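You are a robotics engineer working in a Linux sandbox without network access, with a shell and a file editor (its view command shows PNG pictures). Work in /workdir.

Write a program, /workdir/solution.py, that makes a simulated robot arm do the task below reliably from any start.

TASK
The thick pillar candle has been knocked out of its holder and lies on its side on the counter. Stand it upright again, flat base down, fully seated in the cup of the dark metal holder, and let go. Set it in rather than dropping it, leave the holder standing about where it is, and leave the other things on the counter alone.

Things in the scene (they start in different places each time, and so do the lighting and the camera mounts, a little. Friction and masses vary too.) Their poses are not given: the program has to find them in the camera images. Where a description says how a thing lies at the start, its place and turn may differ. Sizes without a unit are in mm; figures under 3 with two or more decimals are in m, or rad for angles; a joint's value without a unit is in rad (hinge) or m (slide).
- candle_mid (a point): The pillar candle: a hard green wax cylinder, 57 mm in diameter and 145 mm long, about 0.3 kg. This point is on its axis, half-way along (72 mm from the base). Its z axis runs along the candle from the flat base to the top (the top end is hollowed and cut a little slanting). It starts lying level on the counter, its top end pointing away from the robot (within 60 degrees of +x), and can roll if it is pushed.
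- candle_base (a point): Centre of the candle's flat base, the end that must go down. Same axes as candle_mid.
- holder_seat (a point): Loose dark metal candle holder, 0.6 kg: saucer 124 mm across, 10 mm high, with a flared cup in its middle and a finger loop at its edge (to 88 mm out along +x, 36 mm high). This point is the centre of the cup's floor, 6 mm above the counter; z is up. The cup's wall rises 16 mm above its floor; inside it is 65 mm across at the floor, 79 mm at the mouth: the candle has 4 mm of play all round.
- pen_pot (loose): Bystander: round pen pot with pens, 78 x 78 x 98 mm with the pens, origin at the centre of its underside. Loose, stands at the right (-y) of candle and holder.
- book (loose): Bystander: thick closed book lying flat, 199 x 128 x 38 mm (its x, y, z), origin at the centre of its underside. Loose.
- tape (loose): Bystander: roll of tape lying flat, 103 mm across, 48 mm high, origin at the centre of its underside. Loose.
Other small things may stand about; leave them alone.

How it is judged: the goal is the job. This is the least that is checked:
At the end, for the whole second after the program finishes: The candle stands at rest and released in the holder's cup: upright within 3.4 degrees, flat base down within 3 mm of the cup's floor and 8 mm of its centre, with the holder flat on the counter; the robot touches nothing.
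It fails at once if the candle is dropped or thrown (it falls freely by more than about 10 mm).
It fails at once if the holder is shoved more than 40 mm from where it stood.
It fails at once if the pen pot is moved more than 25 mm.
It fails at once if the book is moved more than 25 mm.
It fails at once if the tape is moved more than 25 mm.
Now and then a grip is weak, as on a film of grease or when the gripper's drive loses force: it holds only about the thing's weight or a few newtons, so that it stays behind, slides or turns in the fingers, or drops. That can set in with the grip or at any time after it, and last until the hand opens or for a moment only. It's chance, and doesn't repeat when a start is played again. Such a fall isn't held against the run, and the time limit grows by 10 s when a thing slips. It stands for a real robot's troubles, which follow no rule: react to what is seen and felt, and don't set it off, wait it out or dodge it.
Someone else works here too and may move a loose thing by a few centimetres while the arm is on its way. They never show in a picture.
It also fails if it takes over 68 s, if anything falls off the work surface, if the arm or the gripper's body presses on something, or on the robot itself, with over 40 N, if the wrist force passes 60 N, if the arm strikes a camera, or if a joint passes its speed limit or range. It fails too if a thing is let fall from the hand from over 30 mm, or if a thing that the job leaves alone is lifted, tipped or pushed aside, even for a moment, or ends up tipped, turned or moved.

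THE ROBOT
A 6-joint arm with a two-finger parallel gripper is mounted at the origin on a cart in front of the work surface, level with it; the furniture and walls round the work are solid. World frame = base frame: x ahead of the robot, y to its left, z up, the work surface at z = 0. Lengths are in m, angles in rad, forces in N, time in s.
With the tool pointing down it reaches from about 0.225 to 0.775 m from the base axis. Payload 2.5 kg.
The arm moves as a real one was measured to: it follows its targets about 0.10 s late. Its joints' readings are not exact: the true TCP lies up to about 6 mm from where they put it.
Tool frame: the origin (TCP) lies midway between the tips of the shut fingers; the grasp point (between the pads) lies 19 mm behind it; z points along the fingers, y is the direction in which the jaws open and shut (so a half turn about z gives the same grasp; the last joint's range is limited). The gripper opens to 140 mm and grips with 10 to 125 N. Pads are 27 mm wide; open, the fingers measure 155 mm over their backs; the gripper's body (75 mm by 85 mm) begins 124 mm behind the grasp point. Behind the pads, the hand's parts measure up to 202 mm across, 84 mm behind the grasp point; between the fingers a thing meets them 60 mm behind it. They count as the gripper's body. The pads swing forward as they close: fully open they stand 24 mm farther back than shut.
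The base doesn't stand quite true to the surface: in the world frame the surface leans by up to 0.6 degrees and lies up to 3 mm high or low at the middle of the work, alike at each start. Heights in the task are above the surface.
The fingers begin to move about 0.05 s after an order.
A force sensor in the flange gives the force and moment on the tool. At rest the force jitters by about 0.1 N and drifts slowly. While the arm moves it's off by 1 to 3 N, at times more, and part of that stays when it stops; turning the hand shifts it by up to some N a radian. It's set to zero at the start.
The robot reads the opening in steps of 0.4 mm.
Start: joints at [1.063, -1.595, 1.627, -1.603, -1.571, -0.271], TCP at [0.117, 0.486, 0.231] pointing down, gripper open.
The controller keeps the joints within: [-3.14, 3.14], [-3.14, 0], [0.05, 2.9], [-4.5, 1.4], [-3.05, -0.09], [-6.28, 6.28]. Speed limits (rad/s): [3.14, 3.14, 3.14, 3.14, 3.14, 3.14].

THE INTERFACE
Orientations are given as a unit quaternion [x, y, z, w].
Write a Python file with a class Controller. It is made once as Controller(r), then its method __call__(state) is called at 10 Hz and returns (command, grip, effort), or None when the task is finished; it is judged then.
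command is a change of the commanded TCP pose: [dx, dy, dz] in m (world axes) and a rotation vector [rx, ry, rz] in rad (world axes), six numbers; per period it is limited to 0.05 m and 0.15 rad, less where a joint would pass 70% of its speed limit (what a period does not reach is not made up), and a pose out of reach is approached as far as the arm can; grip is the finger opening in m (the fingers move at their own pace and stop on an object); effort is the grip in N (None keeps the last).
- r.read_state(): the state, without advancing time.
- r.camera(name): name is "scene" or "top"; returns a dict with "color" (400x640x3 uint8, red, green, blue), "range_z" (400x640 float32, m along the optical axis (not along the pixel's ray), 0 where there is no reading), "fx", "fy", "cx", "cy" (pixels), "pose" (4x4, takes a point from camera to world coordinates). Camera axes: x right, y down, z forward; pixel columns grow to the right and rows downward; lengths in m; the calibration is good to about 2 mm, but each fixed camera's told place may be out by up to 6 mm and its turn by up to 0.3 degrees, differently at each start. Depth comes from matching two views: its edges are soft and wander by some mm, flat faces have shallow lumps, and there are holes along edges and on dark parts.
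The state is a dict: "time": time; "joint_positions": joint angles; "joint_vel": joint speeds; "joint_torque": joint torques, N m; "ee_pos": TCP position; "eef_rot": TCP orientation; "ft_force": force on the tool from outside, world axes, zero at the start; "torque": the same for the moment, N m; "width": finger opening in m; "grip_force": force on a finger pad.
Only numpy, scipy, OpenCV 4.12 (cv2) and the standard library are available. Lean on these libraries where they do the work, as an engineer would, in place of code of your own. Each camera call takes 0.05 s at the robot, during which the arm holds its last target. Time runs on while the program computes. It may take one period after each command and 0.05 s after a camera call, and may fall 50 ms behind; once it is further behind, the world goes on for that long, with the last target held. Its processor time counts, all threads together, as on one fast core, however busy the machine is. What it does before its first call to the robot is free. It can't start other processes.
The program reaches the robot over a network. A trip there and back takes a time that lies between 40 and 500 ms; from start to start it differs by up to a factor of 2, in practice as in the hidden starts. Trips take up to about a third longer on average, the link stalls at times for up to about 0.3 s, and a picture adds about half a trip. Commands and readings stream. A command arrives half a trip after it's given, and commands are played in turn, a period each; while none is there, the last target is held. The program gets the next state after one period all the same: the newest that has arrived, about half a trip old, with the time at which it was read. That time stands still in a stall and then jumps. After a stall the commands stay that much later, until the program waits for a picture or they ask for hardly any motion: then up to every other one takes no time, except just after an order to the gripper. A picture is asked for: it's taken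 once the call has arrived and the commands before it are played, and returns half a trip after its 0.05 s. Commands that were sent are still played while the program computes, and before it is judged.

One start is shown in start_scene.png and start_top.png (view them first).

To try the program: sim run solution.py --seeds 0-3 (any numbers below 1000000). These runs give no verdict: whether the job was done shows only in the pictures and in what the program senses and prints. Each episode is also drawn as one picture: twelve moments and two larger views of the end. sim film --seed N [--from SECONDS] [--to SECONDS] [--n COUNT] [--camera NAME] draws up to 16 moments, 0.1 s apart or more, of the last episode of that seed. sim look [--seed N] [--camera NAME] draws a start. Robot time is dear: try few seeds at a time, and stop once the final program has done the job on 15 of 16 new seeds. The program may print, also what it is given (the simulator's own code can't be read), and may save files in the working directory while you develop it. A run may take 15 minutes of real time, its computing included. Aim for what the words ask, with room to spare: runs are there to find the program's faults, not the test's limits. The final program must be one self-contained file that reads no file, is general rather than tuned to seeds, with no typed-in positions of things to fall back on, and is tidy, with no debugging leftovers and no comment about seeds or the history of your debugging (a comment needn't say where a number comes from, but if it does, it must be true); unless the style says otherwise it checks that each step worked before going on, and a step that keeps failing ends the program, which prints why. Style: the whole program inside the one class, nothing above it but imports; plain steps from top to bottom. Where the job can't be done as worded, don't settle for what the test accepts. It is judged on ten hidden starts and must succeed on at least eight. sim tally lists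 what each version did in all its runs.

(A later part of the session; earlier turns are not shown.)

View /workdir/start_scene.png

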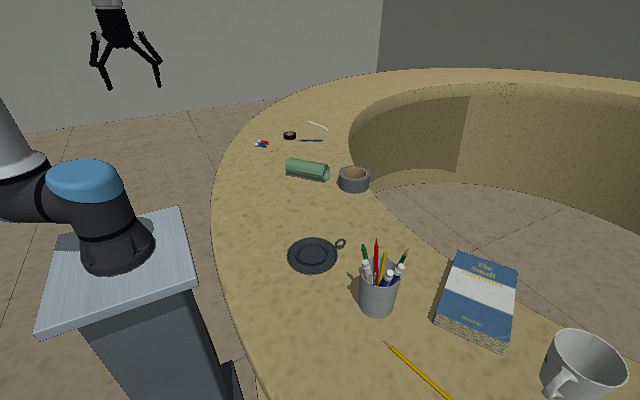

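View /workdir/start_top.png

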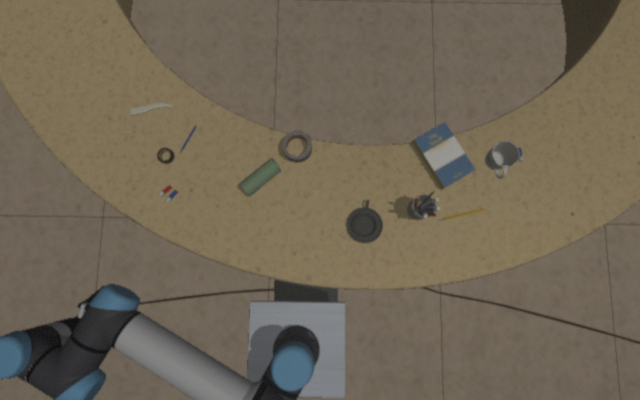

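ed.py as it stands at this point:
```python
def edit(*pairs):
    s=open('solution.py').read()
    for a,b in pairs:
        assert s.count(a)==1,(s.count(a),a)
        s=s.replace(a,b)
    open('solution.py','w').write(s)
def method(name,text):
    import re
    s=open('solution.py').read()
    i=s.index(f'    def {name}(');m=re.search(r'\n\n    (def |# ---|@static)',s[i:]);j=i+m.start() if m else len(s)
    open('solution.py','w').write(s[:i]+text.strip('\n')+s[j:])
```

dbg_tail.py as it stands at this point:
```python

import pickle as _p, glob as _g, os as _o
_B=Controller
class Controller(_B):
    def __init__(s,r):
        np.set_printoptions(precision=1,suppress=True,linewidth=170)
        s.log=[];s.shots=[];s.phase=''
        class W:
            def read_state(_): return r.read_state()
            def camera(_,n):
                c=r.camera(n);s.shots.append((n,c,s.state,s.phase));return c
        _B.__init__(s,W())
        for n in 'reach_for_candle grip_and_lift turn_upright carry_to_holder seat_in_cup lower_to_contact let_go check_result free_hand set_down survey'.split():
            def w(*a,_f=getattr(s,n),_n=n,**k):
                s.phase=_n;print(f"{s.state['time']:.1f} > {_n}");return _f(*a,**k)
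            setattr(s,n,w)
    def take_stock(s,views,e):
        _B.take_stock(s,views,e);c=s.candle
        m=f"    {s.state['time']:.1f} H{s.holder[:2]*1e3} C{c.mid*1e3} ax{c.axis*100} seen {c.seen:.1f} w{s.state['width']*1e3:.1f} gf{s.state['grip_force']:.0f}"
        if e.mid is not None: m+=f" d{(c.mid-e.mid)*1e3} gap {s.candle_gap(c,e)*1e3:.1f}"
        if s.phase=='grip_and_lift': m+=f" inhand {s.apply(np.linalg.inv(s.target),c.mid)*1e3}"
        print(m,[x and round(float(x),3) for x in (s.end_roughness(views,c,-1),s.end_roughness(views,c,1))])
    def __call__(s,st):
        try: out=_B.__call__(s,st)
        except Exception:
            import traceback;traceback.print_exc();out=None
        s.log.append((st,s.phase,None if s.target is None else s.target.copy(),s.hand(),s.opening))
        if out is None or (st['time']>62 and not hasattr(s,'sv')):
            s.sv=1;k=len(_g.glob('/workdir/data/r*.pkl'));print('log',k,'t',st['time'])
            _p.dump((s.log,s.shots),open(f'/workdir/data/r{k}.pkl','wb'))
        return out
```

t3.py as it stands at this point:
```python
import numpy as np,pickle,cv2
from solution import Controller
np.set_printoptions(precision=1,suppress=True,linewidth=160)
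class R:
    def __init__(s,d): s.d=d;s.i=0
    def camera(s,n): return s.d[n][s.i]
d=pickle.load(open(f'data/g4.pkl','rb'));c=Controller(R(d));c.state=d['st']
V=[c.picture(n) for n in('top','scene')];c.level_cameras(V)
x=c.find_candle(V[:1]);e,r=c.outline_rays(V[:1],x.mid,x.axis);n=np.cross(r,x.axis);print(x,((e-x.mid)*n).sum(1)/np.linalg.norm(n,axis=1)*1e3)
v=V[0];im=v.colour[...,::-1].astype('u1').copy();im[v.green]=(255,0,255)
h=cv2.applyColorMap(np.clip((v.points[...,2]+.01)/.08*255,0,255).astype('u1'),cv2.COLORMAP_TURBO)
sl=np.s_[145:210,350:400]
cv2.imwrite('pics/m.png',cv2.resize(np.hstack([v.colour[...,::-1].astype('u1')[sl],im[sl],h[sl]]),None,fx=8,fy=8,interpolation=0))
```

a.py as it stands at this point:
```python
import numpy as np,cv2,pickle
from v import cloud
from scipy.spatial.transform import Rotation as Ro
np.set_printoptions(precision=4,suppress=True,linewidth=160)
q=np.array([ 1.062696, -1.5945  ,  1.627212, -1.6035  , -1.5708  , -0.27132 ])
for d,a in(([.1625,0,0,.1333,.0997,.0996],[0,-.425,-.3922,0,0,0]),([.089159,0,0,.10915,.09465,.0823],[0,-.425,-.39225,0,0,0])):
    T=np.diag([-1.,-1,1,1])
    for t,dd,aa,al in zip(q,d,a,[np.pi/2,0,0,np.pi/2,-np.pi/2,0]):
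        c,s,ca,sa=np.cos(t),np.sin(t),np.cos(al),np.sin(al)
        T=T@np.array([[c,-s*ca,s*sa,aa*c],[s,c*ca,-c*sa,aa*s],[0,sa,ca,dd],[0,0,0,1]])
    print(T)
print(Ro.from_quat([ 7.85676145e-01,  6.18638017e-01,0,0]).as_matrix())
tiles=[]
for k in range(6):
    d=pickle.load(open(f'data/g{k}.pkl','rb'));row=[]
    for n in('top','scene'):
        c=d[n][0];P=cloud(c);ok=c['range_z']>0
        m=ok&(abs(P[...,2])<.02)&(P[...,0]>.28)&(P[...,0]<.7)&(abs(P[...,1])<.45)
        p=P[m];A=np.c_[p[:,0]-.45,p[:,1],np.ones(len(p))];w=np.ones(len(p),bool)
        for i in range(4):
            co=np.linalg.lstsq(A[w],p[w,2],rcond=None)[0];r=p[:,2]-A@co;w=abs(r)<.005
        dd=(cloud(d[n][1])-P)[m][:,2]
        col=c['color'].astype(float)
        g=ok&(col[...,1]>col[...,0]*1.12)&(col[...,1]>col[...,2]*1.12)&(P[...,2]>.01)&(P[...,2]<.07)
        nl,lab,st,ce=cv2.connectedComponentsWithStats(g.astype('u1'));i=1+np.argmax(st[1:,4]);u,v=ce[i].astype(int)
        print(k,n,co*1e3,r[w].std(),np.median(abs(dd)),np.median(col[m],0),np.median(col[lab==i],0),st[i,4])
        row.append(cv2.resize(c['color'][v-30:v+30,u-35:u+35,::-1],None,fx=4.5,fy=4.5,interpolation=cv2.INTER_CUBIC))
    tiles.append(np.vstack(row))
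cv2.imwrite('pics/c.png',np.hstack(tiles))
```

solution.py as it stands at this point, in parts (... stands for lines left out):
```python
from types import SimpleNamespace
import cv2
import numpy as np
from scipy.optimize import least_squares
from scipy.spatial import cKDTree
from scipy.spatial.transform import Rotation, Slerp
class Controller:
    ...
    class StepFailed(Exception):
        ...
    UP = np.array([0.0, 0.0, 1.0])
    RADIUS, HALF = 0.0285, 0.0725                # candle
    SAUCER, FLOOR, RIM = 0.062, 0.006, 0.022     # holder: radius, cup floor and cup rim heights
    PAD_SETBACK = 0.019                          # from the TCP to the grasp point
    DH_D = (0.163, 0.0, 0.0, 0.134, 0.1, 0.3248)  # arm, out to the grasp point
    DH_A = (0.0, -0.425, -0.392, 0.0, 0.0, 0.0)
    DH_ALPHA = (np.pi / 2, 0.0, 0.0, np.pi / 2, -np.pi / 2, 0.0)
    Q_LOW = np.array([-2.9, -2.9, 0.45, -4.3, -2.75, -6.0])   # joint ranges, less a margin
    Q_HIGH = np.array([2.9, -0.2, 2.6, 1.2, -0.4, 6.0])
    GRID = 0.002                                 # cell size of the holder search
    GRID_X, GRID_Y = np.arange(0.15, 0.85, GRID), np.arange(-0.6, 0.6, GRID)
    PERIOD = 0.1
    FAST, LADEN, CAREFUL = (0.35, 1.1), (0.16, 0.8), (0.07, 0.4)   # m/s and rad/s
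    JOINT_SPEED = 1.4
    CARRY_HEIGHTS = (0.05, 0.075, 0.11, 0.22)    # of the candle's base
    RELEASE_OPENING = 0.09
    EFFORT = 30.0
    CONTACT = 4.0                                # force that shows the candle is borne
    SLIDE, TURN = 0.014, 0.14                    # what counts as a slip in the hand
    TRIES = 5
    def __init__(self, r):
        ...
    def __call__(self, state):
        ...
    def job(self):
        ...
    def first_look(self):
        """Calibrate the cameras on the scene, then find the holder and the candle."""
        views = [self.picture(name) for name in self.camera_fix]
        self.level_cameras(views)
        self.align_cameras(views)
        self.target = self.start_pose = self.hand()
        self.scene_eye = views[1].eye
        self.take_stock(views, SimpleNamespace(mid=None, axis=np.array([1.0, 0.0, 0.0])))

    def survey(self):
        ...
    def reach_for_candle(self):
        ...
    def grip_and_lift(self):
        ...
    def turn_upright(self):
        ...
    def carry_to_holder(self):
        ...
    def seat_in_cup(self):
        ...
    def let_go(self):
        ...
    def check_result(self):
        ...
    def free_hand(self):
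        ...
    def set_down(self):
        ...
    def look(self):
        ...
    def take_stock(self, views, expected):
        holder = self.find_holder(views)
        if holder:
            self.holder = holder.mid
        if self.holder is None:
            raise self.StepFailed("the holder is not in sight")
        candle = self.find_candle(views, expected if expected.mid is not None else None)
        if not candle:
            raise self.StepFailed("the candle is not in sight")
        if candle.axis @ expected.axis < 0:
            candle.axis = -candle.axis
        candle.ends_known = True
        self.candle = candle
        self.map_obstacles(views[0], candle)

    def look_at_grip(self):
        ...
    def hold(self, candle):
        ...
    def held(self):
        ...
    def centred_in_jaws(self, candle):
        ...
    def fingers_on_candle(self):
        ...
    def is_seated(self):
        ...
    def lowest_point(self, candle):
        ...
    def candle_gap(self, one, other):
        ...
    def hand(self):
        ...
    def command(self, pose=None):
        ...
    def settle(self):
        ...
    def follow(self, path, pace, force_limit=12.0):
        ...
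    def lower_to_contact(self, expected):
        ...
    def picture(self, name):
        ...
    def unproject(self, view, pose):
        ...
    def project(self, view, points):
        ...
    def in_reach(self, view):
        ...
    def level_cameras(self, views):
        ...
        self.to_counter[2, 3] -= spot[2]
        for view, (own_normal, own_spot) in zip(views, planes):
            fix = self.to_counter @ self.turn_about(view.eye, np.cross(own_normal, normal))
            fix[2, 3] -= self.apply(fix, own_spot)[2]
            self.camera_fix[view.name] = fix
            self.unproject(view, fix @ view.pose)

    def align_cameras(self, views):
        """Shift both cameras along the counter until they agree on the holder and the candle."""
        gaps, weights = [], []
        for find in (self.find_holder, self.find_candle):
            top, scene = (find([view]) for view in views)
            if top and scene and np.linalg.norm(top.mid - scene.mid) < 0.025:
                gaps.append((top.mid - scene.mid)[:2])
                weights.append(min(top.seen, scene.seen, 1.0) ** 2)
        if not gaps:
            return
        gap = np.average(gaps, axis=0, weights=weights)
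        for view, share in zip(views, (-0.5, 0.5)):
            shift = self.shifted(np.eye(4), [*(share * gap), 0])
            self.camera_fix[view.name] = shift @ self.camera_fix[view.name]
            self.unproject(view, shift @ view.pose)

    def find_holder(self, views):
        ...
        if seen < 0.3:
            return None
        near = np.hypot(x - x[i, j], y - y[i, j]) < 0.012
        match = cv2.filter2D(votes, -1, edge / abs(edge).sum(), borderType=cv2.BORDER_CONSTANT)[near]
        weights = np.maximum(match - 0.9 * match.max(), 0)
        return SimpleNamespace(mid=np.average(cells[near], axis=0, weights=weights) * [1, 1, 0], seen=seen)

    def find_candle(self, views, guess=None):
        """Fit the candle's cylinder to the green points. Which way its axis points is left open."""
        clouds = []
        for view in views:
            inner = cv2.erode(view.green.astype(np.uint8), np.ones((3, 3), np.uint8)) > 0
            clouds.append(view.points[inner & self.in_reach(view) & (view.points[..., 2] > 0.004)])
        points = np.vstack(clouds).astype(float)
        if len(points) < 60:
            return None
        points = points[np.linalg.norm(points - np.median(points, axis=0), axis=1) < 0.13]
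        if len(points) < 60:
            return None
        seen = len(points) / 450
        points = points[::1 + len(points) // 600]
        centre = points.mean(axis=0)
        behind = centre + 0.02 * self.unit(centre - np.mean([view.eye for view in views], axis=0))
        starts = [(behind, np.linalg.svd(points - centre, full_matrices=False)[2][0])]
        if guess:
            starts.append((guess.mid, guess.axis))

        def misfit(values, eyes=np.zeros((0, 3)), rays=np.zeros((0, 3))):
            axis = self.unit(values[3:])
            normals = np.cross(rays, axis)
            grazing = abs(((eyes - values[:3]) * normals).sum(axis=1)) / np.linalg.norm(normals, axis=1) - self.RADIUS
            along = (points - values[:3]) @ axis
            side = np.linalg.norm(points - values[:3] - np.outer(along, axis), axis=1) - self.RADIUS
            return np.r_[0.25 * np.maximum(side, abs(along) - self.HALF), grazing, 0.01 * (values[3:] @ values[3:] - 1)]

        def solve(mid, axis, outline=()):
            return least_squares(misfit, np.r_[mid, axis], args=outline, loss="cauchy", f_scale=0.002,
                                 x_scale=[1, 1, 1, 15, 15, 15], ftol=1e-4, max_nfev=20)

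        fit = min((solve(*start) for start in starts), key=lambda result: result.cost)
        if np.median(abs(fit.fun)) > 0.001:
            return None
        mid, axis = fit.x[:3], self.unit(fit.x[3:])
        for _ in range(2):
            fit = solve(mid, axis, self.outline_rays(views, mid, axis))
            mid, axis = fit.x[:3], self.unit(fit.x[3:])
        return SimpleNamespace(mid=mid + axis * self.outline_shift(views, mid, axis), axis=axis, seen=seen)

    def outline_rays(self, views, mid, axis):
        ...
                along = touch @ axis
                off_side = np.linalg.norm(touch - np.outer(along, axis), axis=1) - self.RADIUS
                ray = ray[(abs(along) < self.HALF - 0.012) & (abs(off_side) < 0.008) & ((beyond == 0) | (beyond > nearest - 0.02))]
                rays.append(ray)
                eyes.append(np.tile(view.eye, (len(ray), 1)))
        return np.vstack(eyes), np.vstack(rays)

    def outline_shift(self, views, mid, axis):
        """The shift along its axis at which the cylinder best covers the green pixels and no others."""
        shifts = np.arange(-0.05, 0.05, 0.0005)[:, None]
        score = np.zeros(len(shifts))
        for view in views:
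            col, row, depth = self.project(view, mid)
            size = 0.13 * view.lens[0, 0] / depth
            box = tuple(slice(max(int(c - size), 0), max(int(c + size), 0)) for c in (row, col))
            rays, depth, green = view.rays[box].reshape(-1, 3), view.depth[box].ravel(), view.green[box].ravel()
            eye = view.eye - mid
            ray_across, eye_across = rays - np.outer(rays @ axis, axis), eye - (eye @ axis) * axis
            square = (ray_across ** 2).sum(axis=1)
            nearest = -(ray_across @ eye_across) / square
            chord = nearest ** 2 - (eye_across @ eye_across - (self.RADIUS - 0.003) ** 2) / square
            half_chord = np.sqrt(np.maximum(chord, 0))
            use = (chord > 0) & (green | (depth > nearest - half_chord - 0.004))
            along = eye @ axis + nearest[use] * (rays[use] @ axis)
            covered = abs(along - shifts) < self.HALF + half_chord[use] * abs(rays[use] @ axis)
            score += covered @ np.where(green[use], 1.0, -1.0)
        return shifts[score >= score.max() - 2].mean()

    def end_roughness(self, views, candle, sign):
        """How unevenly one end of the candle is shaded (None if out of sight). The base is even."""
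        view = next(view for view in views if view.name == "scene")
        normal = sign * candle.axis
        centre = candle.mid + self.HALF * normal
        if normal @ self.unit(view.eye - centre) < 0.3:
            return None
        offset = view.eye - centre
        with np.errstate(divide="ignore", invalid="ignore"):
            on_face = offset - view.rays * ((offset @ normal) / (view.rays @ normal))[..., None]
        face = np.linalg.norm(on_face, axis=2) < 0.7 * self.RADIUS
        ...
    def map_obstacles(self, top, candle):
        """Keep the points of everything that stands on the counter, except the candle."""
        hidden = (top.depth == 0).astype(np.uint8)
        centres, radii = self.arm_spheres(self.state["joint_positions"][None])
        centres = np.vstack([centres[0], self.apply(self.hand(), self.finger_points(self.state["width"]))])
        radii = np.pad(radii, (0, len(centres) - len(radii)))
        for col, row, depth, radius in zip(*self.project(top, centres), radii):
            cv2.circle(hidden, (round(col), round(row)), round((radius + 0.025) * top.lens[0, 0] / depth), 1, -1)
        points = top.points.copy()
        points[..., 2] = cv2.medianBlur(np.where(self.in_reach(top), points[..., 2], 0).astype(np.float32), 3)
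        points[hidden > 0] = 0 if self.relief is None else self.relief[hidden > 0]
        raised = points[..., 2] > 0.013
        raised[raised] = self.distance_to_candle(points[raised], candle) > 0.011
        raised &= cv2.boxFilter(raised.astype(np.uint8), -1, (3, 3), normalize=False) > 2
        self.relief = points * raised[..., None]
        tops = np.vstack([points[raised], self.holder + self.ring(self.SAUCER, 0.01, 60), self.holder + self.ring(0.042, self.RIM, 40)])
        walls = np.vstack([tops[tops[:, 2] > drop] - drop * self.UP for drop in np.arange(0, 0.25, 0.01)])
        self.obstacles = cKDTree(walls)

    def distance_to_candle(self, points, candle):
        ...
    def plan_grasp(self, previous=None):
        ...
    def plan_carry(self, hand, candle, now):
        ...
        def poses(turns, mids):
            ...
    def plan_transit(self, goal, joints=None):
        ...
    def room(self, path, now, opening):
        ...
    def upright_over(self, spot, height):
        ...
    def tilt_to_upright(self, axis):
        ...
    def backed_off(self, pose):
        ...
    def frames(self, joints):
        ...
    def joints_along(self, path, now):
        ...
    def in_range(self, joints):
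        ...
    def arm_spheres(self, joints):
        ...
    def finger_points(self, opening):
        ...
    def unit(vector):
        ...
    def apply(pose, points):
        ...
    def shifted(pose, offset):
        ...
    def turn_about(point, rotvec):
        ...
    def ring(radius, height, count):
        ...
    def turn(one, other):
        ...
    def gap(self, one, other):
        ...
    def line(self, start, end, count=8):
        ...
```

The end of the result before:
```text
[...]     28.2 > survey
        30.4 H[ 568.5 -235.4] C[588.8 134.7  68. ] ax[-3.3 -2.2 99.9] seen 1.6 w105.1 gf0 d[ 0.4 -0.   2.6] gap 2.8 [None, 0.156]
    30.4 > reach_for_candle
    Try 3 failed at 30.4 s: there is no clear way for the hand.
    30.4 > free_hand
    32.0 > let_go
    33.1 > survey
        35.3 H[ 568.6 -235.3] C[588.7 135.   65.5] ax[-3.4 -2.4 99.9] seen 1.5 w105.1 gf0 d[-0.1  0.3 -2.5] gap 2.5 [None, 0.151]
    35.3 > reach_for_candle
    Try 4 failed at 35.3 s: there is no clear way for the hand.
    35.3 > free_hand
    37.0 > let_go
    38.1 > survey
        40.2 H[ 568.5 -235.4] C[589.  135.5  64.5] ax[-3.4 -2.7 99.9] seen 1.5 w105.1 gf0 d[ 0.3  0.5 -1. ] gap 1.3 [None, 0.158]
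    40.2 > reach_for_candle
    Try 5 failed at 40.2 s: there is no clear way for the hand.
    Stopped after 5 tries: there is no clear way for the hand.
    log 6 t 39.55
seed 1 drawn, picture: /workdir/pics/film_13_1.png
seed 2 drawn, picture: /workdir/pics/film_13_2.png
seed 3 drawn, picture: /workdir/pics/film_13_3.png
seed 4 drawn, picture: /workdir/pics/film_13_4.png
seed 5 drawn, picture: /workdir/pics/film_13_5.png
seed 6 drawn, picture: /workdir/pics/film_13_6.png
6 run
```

```bash
cd /workdir; ls -la data; rm data/r[2-5].pkl; mv data/r6.pkl data/r2.pkl; cat > rp.py <<'E'
import numpy as np,pickle,cv2,sys
from solution import Controller
from types import SimpleNamespace as N
np.set_printoptions(precision=1,suppress=True,linewidth=160)
def replay(k):
    log,sh=pickle.load(open(f'data/r{k}.pkl','rb'))
    class R:
        i=0
        def camera(s,n):
            c=dict(sh[s.i][1]);s.i+=1
            if c['range_z'].dtype==np.uint16:
                c['range_z']=c['range_z'].astype('f4')/1e4
            return c
    r=R();c=Controller(r);c.state=sh[0][2];c.first_look()
    while r.i<len(sh):
        c.state=sh[r.i][2];ph=sh[r.i][3];c.target=c.hand()
        V=[c.picture(n) for n in('top','scene')]
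        try: c.take_stock(V,c.candle)
        except c.StepFailed as e: print(e)
        yield c,V,ph
if __name__=='__main__':
    o=[]
    for i,(c,V,ph) in enumerate(replay(sys.argv[1])):
        if i>5:break
        im=V[0].colour[...,::-1].astype('u1').copy()
        z=c.relief[...,2];im[z>0]=cv2.applyColorMap(np.clip(z/.2*255,0,255).astype('u1'),cv2.COLORMAP_TURBO)[z>0]
        ce,ra=c.arm_spheres(c.state['joint_positions'][None])
        for u,v,d,r in zip(*c.project(V[0],ce[0]),ra): cv2.circle(im,(round(u),round(v)),round(r*402/d),(255,255,255),1)
        o.append(cv2.resize(im[20:340,130:500],None,fx=1.6,fy=1.6))
    cv2.imwrite('pics/m.png',np.vstack([np.hstack(o[:3]),np.hstack(o[3:6])]))
E
python3 rp.py 2
cat > t4.py <<'E'
from rp import *
o=[]
for k in (0,1,2):
  for c,V,ph in replay(k):
    x=c.candle
    if abs(x.axis[2])>.9:
        u,v,_=c.project(V[1],x.mid);u,v=int(u),int(v)
        im=V[1].colour[...,::-1].astype('u1').copy();im=cv2.resize(im[v-45:v+45,u-28:u+28],None,fx=4,fy=4,interpolation=0)
        for e in(-1,1):
            for a,b in zip(*c.project(V[1],x.mid+e*c.HALF*x.axis+c.ring(c.RADIUS,0,20))[:2]): cv2.circle(im,(int((a-u+28.5)*4),int((b-v+45.5)*4)),1,(0,0,255),-1)
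        cv2.putText(im,f'{x.mid[2]*1e3:.1f}',(5,20),0,.7,(255,255,255),2);o.append(im)
o=o[1::1][:24];o+=[o[0]*0]*(24-len(o))
cv2.imwrite('pics/c.png',np.vstack([np.hstack(o[i:i+8]) for i in(0,8,16)]))
E
python3 t4.py
```

View /workdir/pics/m.png

View /workdir/pics/c.png

```text
total 434404
drwxr-xr-x 2 agent agent     4096 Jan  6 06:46 .
drwxr-xr-x 4 agent agent     4096 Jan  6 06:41 ..
-rw-r--r-- 1 agent agent  7170083 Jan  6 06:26 g0.pkl
-rw-r--r-- 1 agent agent  7170083 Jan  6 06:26 g1.pkl
-rw-r--r-- 1 agent agent  7170083 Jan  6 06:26 g2.pkl
-rw-r--r-- 1 agent agent  7170083 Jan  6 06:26 g3.pkl
-rw-r--r-- 1 agent agent  7170083 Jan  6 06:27 g4.pkl
-rw-r--r-- 1 agent agent  7170083 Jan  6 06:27 g5.pkl
-rw-r--r-- 1 agent agent 57626897 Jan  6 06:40 r0.pkl
-rw-r--r-- 1 agent agent 36014769 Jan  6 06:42 r1.pkl
-rw-r--r-- 1 agent agent 67108864 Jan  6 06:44 r2.pkl
-rw-r--r-- 1 agent agent 67108864 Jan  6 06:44 r3.pkl
-rw-r--r-- 1 agent agent 67108864 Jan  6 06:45 r4.pkl
-rw-r--r-- 1 agent agent 67108864 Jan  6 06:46 r5.pkl
-rw-r--r-- 1 agent agent 39698451 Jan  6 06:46 r6.pkl
```

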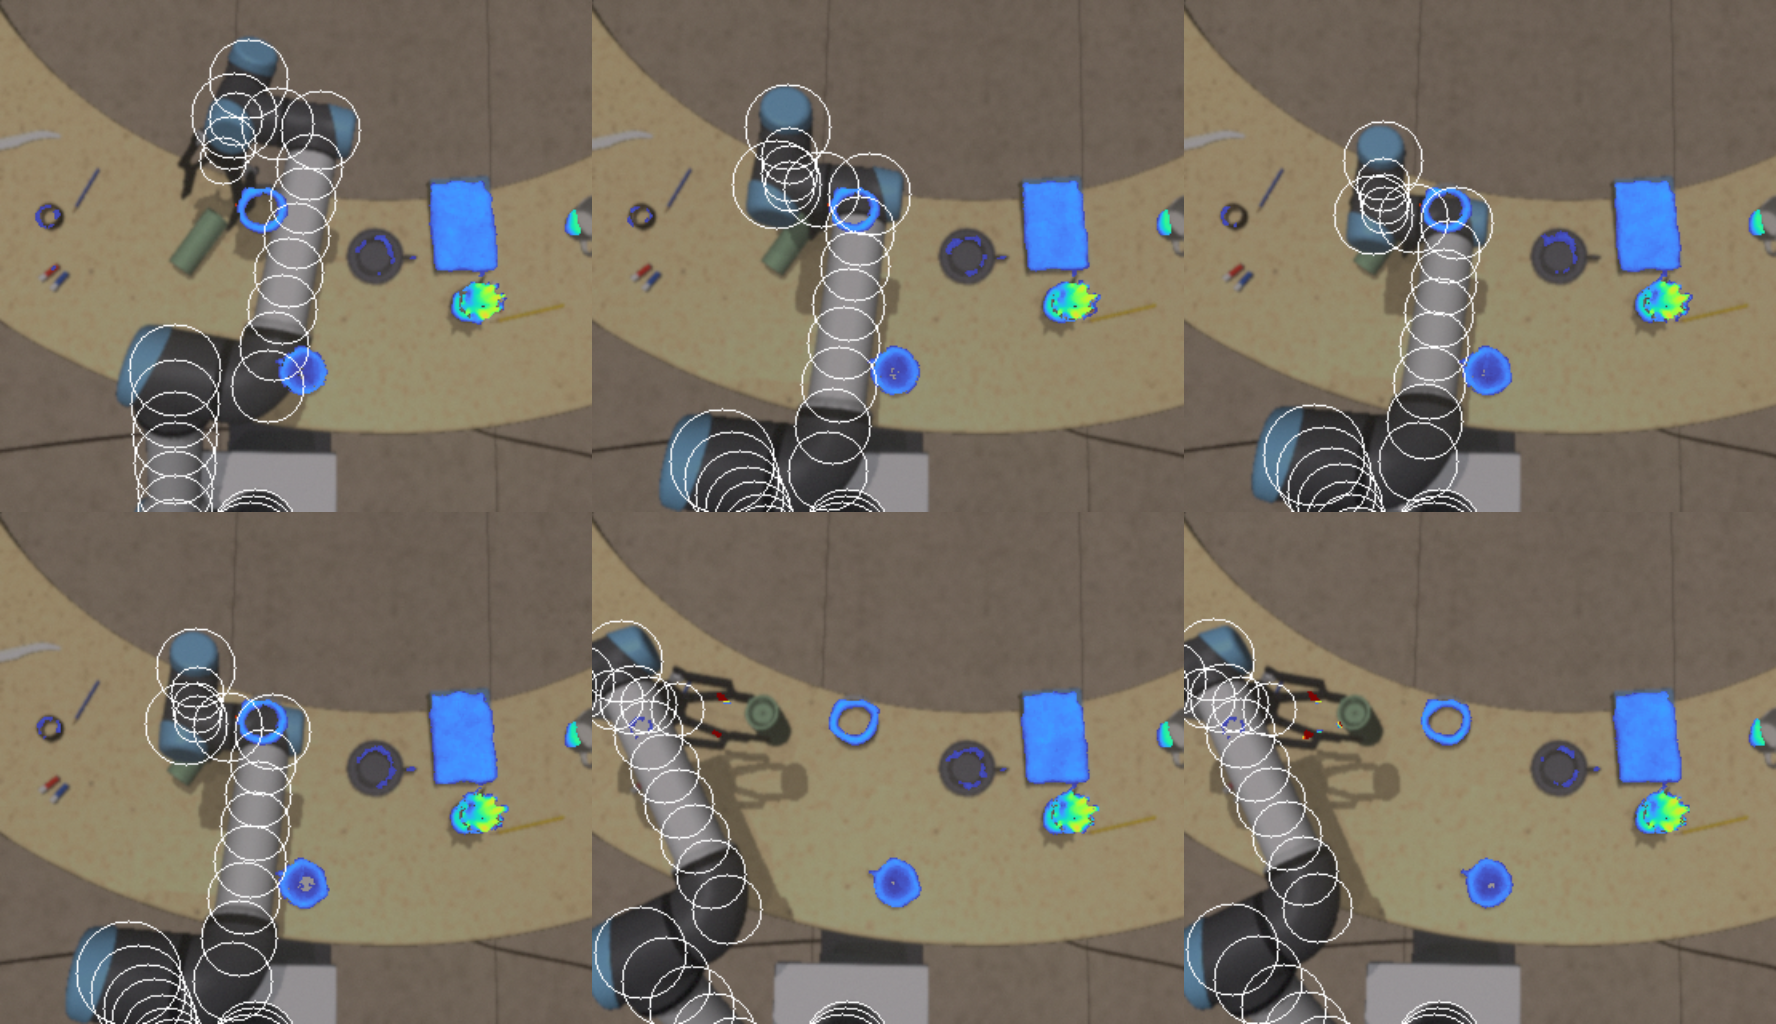

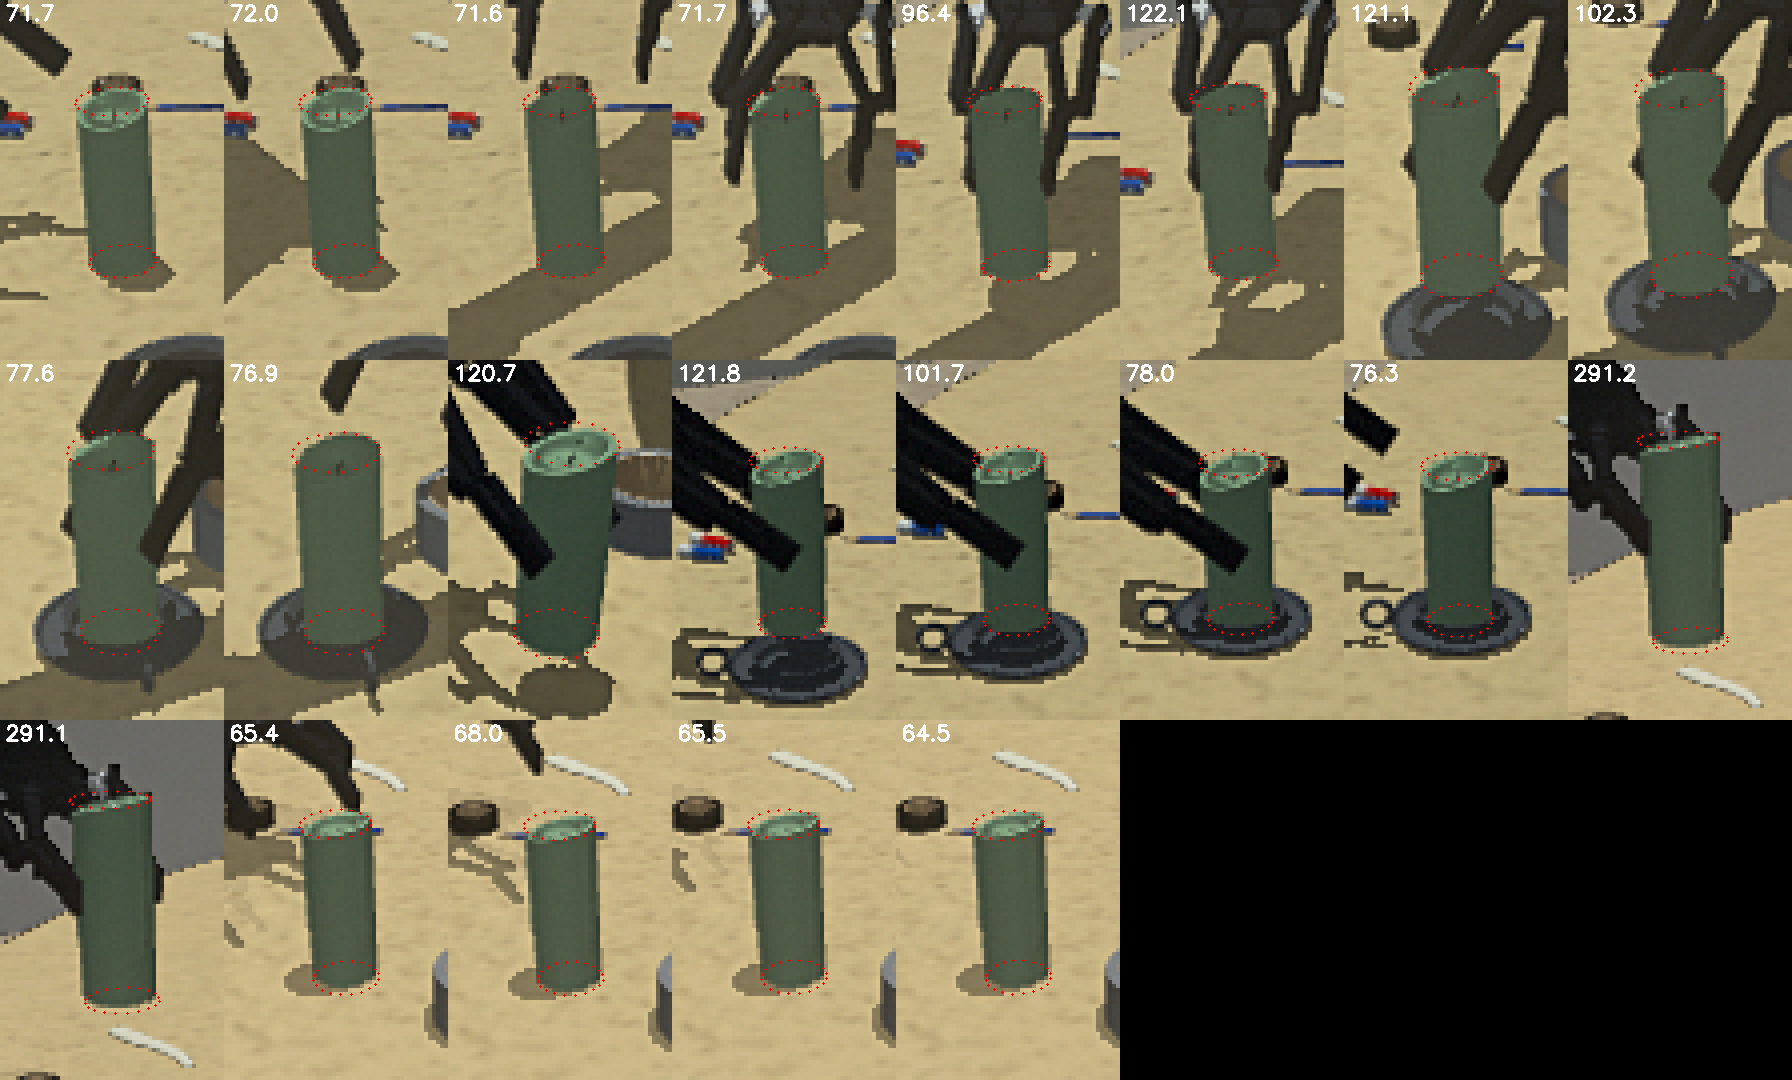

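```bash
cd /workdir; python3 - <<'E'
from ed import *
method('outline_shift','''
    def outline_shift(self, views, mid, axis):
        """The shift along its axis at which the cylinder best covers the green pixels and no others.

        The flat base counts most: the slanting top looks higher or lower with the side it is seen from.
        """
        shifts = np.arange(-0.05, 0.05, 0.0005)[:, None]
        score = -20 * abs(shifts[:, 0])
        for view in views:
            if abs(axis @ self.unit(mid - view.eye)) > 0.9:
                continue
            col, row, depth = self.project(view, mid)
            size = 0.13 * view.lens[0, 0] / depth
            box = tuple(slice(max(int(c - size), 0), max(int(c + size), 0)) for c in (row, col))
            rays, depth, green = view.rays[box].reshape(-1, 3), view.depth[box].ravel(), view.green[box].ravel()
            eye = view.eye - mid
            ray_across, eye_across = rays - np.outer(rays @ axis, axis), eye - (eye @ axis) * axis
            square = (ray_across ** 2).sum(axis=1)
            nearest = -(ray_across @ eye_across) / square
            half_chord = np.sqrt(np.maximum(nearest ** 2 - (eye_across @ eye_across - self.RADIUS ** 2) / square, 0))
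            use = (half_chord > 0.012) & (green | (depth > nearest - half_chord + 0.008))
            along = eye @ axis + nearest[use] * (rays[use] @ axis)
            spread = half_chord[use] * abs(rays[use] @ axis)
            covered = (along + spread > shifts - self.HALF) & (along - spread < shifts + self.HALF - self.TOP_DIP)
            score += covered @ (np.where(green[use], 1.0, -1.0) * np.where(along < 0, 1.0, 0.2))
        return shifts[score >= score.max() - 0.5].mean()
''')
edit(("# candle\n","# candle\n    TOP_DIP = 0.005                              # how far the slanting top lies below the full length, on average\n"),
("def find_candle(self, views, guess=None):","def find_candle(self, views, guess):"),
("Which way its axis points is left open.","Its axis is made to point the guess's way."),
("        if guess:\n","        if guess.mid is not None:\n"),
("""        return SimpleNamespace(mid=mid + axis * self.outline_shift""","""        if axis @ guess.axis < 0:
            axis = -axis
        return SimpleNamespace(mid=mid + axis * self.outline_shift"""),
("self.find_candle(views, expected if expected.mid is not None else None)","self.find_candle(views, expected)"),
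("""        if candle.axis @ expected.axis < 0:
            candle.axis = -candle.axis
""",""),
("for find in (self.find_holder, self.find_candle):","for find in (self.find_holder, lambda some: self.find_candle(some, guess)):"),
("def align_cameras(self, views):","def align_cameras(self, views, guess):"),
("        self.align_cameras(views)\n","        top_away = SimpleNamespace(mid=None, axis=np.array([1.0, 0.0, 0.0]))\n        self.align_cameras(views, top_away)\n"),
("self.take_stock(views, SimpleNamespace(mid=None, axis=np.array([1.0, 0.0, 0.0])))","self.take_stock(views, top_away)"),
("""        hidden = (top.depth == 0).astype(np.uint8)
""","""        hidden = cv2.dilate((top.green | ((top.depth > 0) & (top.points[..., 2] > 0.25))).astype(np.uint8), np.ones((9, 9), np.uint8))
        hidden[top.depth == 0] = 1
"""),
("""        centres = np.vstack([centres[0], self.apply(self.hand(), self.finger_points(self.state["width"]))])
""","""        fingers = self.finger_points(self.state["width"])
        centres = np.vstack([centres[0], self.apply(self.hand(), np.vstack([fingers, fingers * [1, 0.5, 1], fingers * [1, 0, 1]]))])
"""),
("points[hidden > 0] = 0 if self.relief is None else self.relief[hidden > 0]","""if self.relief is not None:
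            points[hidden > 0] = self.relief[hidden > 0]"""),
)
E
cat > t5.py <<'E'
from rp import *
for k in (0,1,2):
  print(k)
  for c,V,ph in replay(k):
    x=c.candle;H=c.hand();m=c.apply(np.linalg.inv(H),x.mid)
    s=''
    if c.fingers_on_candle():
        p=c.plan_carry(H,x,c.state['joint_positions']); s=p and round(c.apply(p.carry[-1],m)[2]-c.HALF,3)
    print(ph[:8],x.mid*1e3,x.axis*100,m*1e3,(c.relief[...,2]>0).sum(),round(c.relief[...,2].max(),3),s)
E
python3 t5.py
```

```text
0
reach_fo [530.4 136.5  26.6] [45.  89.3 -1.8] [ 8.7  1.2 99.8] 3819 0.121 
reach_fo [530.  136.7  27.1] [44.4 89.5 -2.9] [ 1.7 -0.5  2.6] 3841 0.121 
grip_and [533.2 132.3  52.9] [48.3 87.6  2.1] [-1.2  4.5  1.1] 3927 0.121 0.05
free_han [541.1 136.3 127.3] [51.7 -3.9 85.5] [ 6.7 -1.   3.3] 3927 0.122 0.05
survey [509.2 137.8  72.9] [  1.2  -1.1 100. ] [  0.1  -0.6 103.4] 3949 0.121 
reach_fo [509.4 138.4  72.5] [  1.2  -1.7 100. ] [-12.2  -1.4 100.7] 3940 0.124 
reach_fo [509.1 138.2  72.4] [  0.4  -2.2 100. ] [-11.9  -0.1 100.8] 3935 0.122 
reach_fo [509.3 138.7  73. ] [  0.6  -1.3 100. ] [-12.3  -0.   99.8] 3886 0.119 
reach_fo [509.3 138.2  72.7] [  1.3  -1.5 100. ] [-2.2 -0.2  5.4] 3863 0.123 
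grip_and [511.2 135.6  98.6] [  1.   -0.6 100. ] [-0.1 -3.3  4. ] 3899 0.118 0.05
turn_upr [511.5 136.4 123.8] [ -1.5  -1.8 100. ] [-1.4 -3.1  3.9] 3908 0.123 0.05
seat_in_ [474.8 -64.6 122.9] [  1.1  -1.2 100. ] [-1.6 -2.8  6.4] 3894 0.123 0.05
seat_in_ [476.2 -65.4 104.1] [ -0.6   0.1 100. ] [-3.7 -2.9  7.1] 3911 0.122 0.05
lower_to [476.6 -65.1  81.6] [  0.4   0.7 100. ] [ 0.6 -3.   3.5] 3845 0.124 0.05
check_re [476.7 -66.   80.3] [  0.2  -1.4 100. ] [-8.5 -3.8 99.7] 3834 0.122 
1
reach_fo [ 517.3 -136.4   26.6] [92.2 38.8  1.1] [  3.6 -24.3 103.8] 4297 0.12 
reach_fo [ 517.1 -136.5   26.5] [92.8 37.3  0.8] [  5.8  -0.2 100.9] 4280 0.12 
reach_fo [ 517.  -137.2   27.5] [92.5 37.9  2.1] [-1.9  0.7  3.3] 4294 0.119 
grip_and [ 516.2 -140.3   52.4] [93.  36.6  3.5] [-3.8  3.3  3.2] 4300 0.122 0.05
turn_upr [ 521.5 -142.4  124. ] [ 1.  -3.3 99.9] [-1.3 -3.9  7.5] 4357 0.119 0.05
seat_in_ [503.9 174.5 123.9] [  0.3  -1.  100. ] [-3.7 -3.3  7.6] 4365 0.117 0.05
seat_in_ [506.5 175.2 104. ] [ -0.2   0.3 100. ] [-5.  -3.1 10. ] 4365 0.121 0.05
lower_to [506.5 176.2  81.3] [  0.6  -0.7 100. ] [-1.3 -3.3  6.9] 4227 0.12 0.05
check_re [506.8 175.2  80.6] [  1.1  -2.5 100. ] [ -9.8  -2.5 103.1] 4281 0.119 
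2
reach_fo [590.5 139.2  27.2] [ 83.7 -54.8   0.3] [  6.   -1.1 101.2] 4244 0.124 
reach_fo [589.8 138.6  27.6] [ 83.1 -55.7   1.2] [  0.    1.  102.2] 4211 0.121 
reach_fo [590.  138.6  27.7] [ 82.5 -56.5   1.5] [-3.9 -0.2  4.3] 4274 0.123 
grip_and [589.8 139.4  52.6] [ 82.6 -56.4   1.1] [-4.8 -0.8  2. ] 4261 0.122 0.075
turn_upr [588.3 132.8 294.4] [ -2.4  -1.9 100. ] [-1.5 -0.7 10.2] 4304 0.122 0.075
free_han [588.3 132.9 292.3] [-2.5 -2.4 99.9] [-3.8 -0.9 10.7] 4196 0.121 0.075
survey [588.5 134.5  70. ] [ -3.  -1. 100.] [-11.7   0.5 101.4] 4244 0.122 
survey [588.9 134.4  70.5] [-3.3 -2.3 99.9] [-18.5 -18.2 166. ] 4221 0.124 
survey [588.8 134.6  70.8] [-3.3 -2.4 99.9] [-21.9 -44.  209.7] 4265 0.122 
survey [589.1 135.1  68.3] [-3.3 -2.8 99.9] [-24.6 -65.3 250.8] 4244 0.123
```

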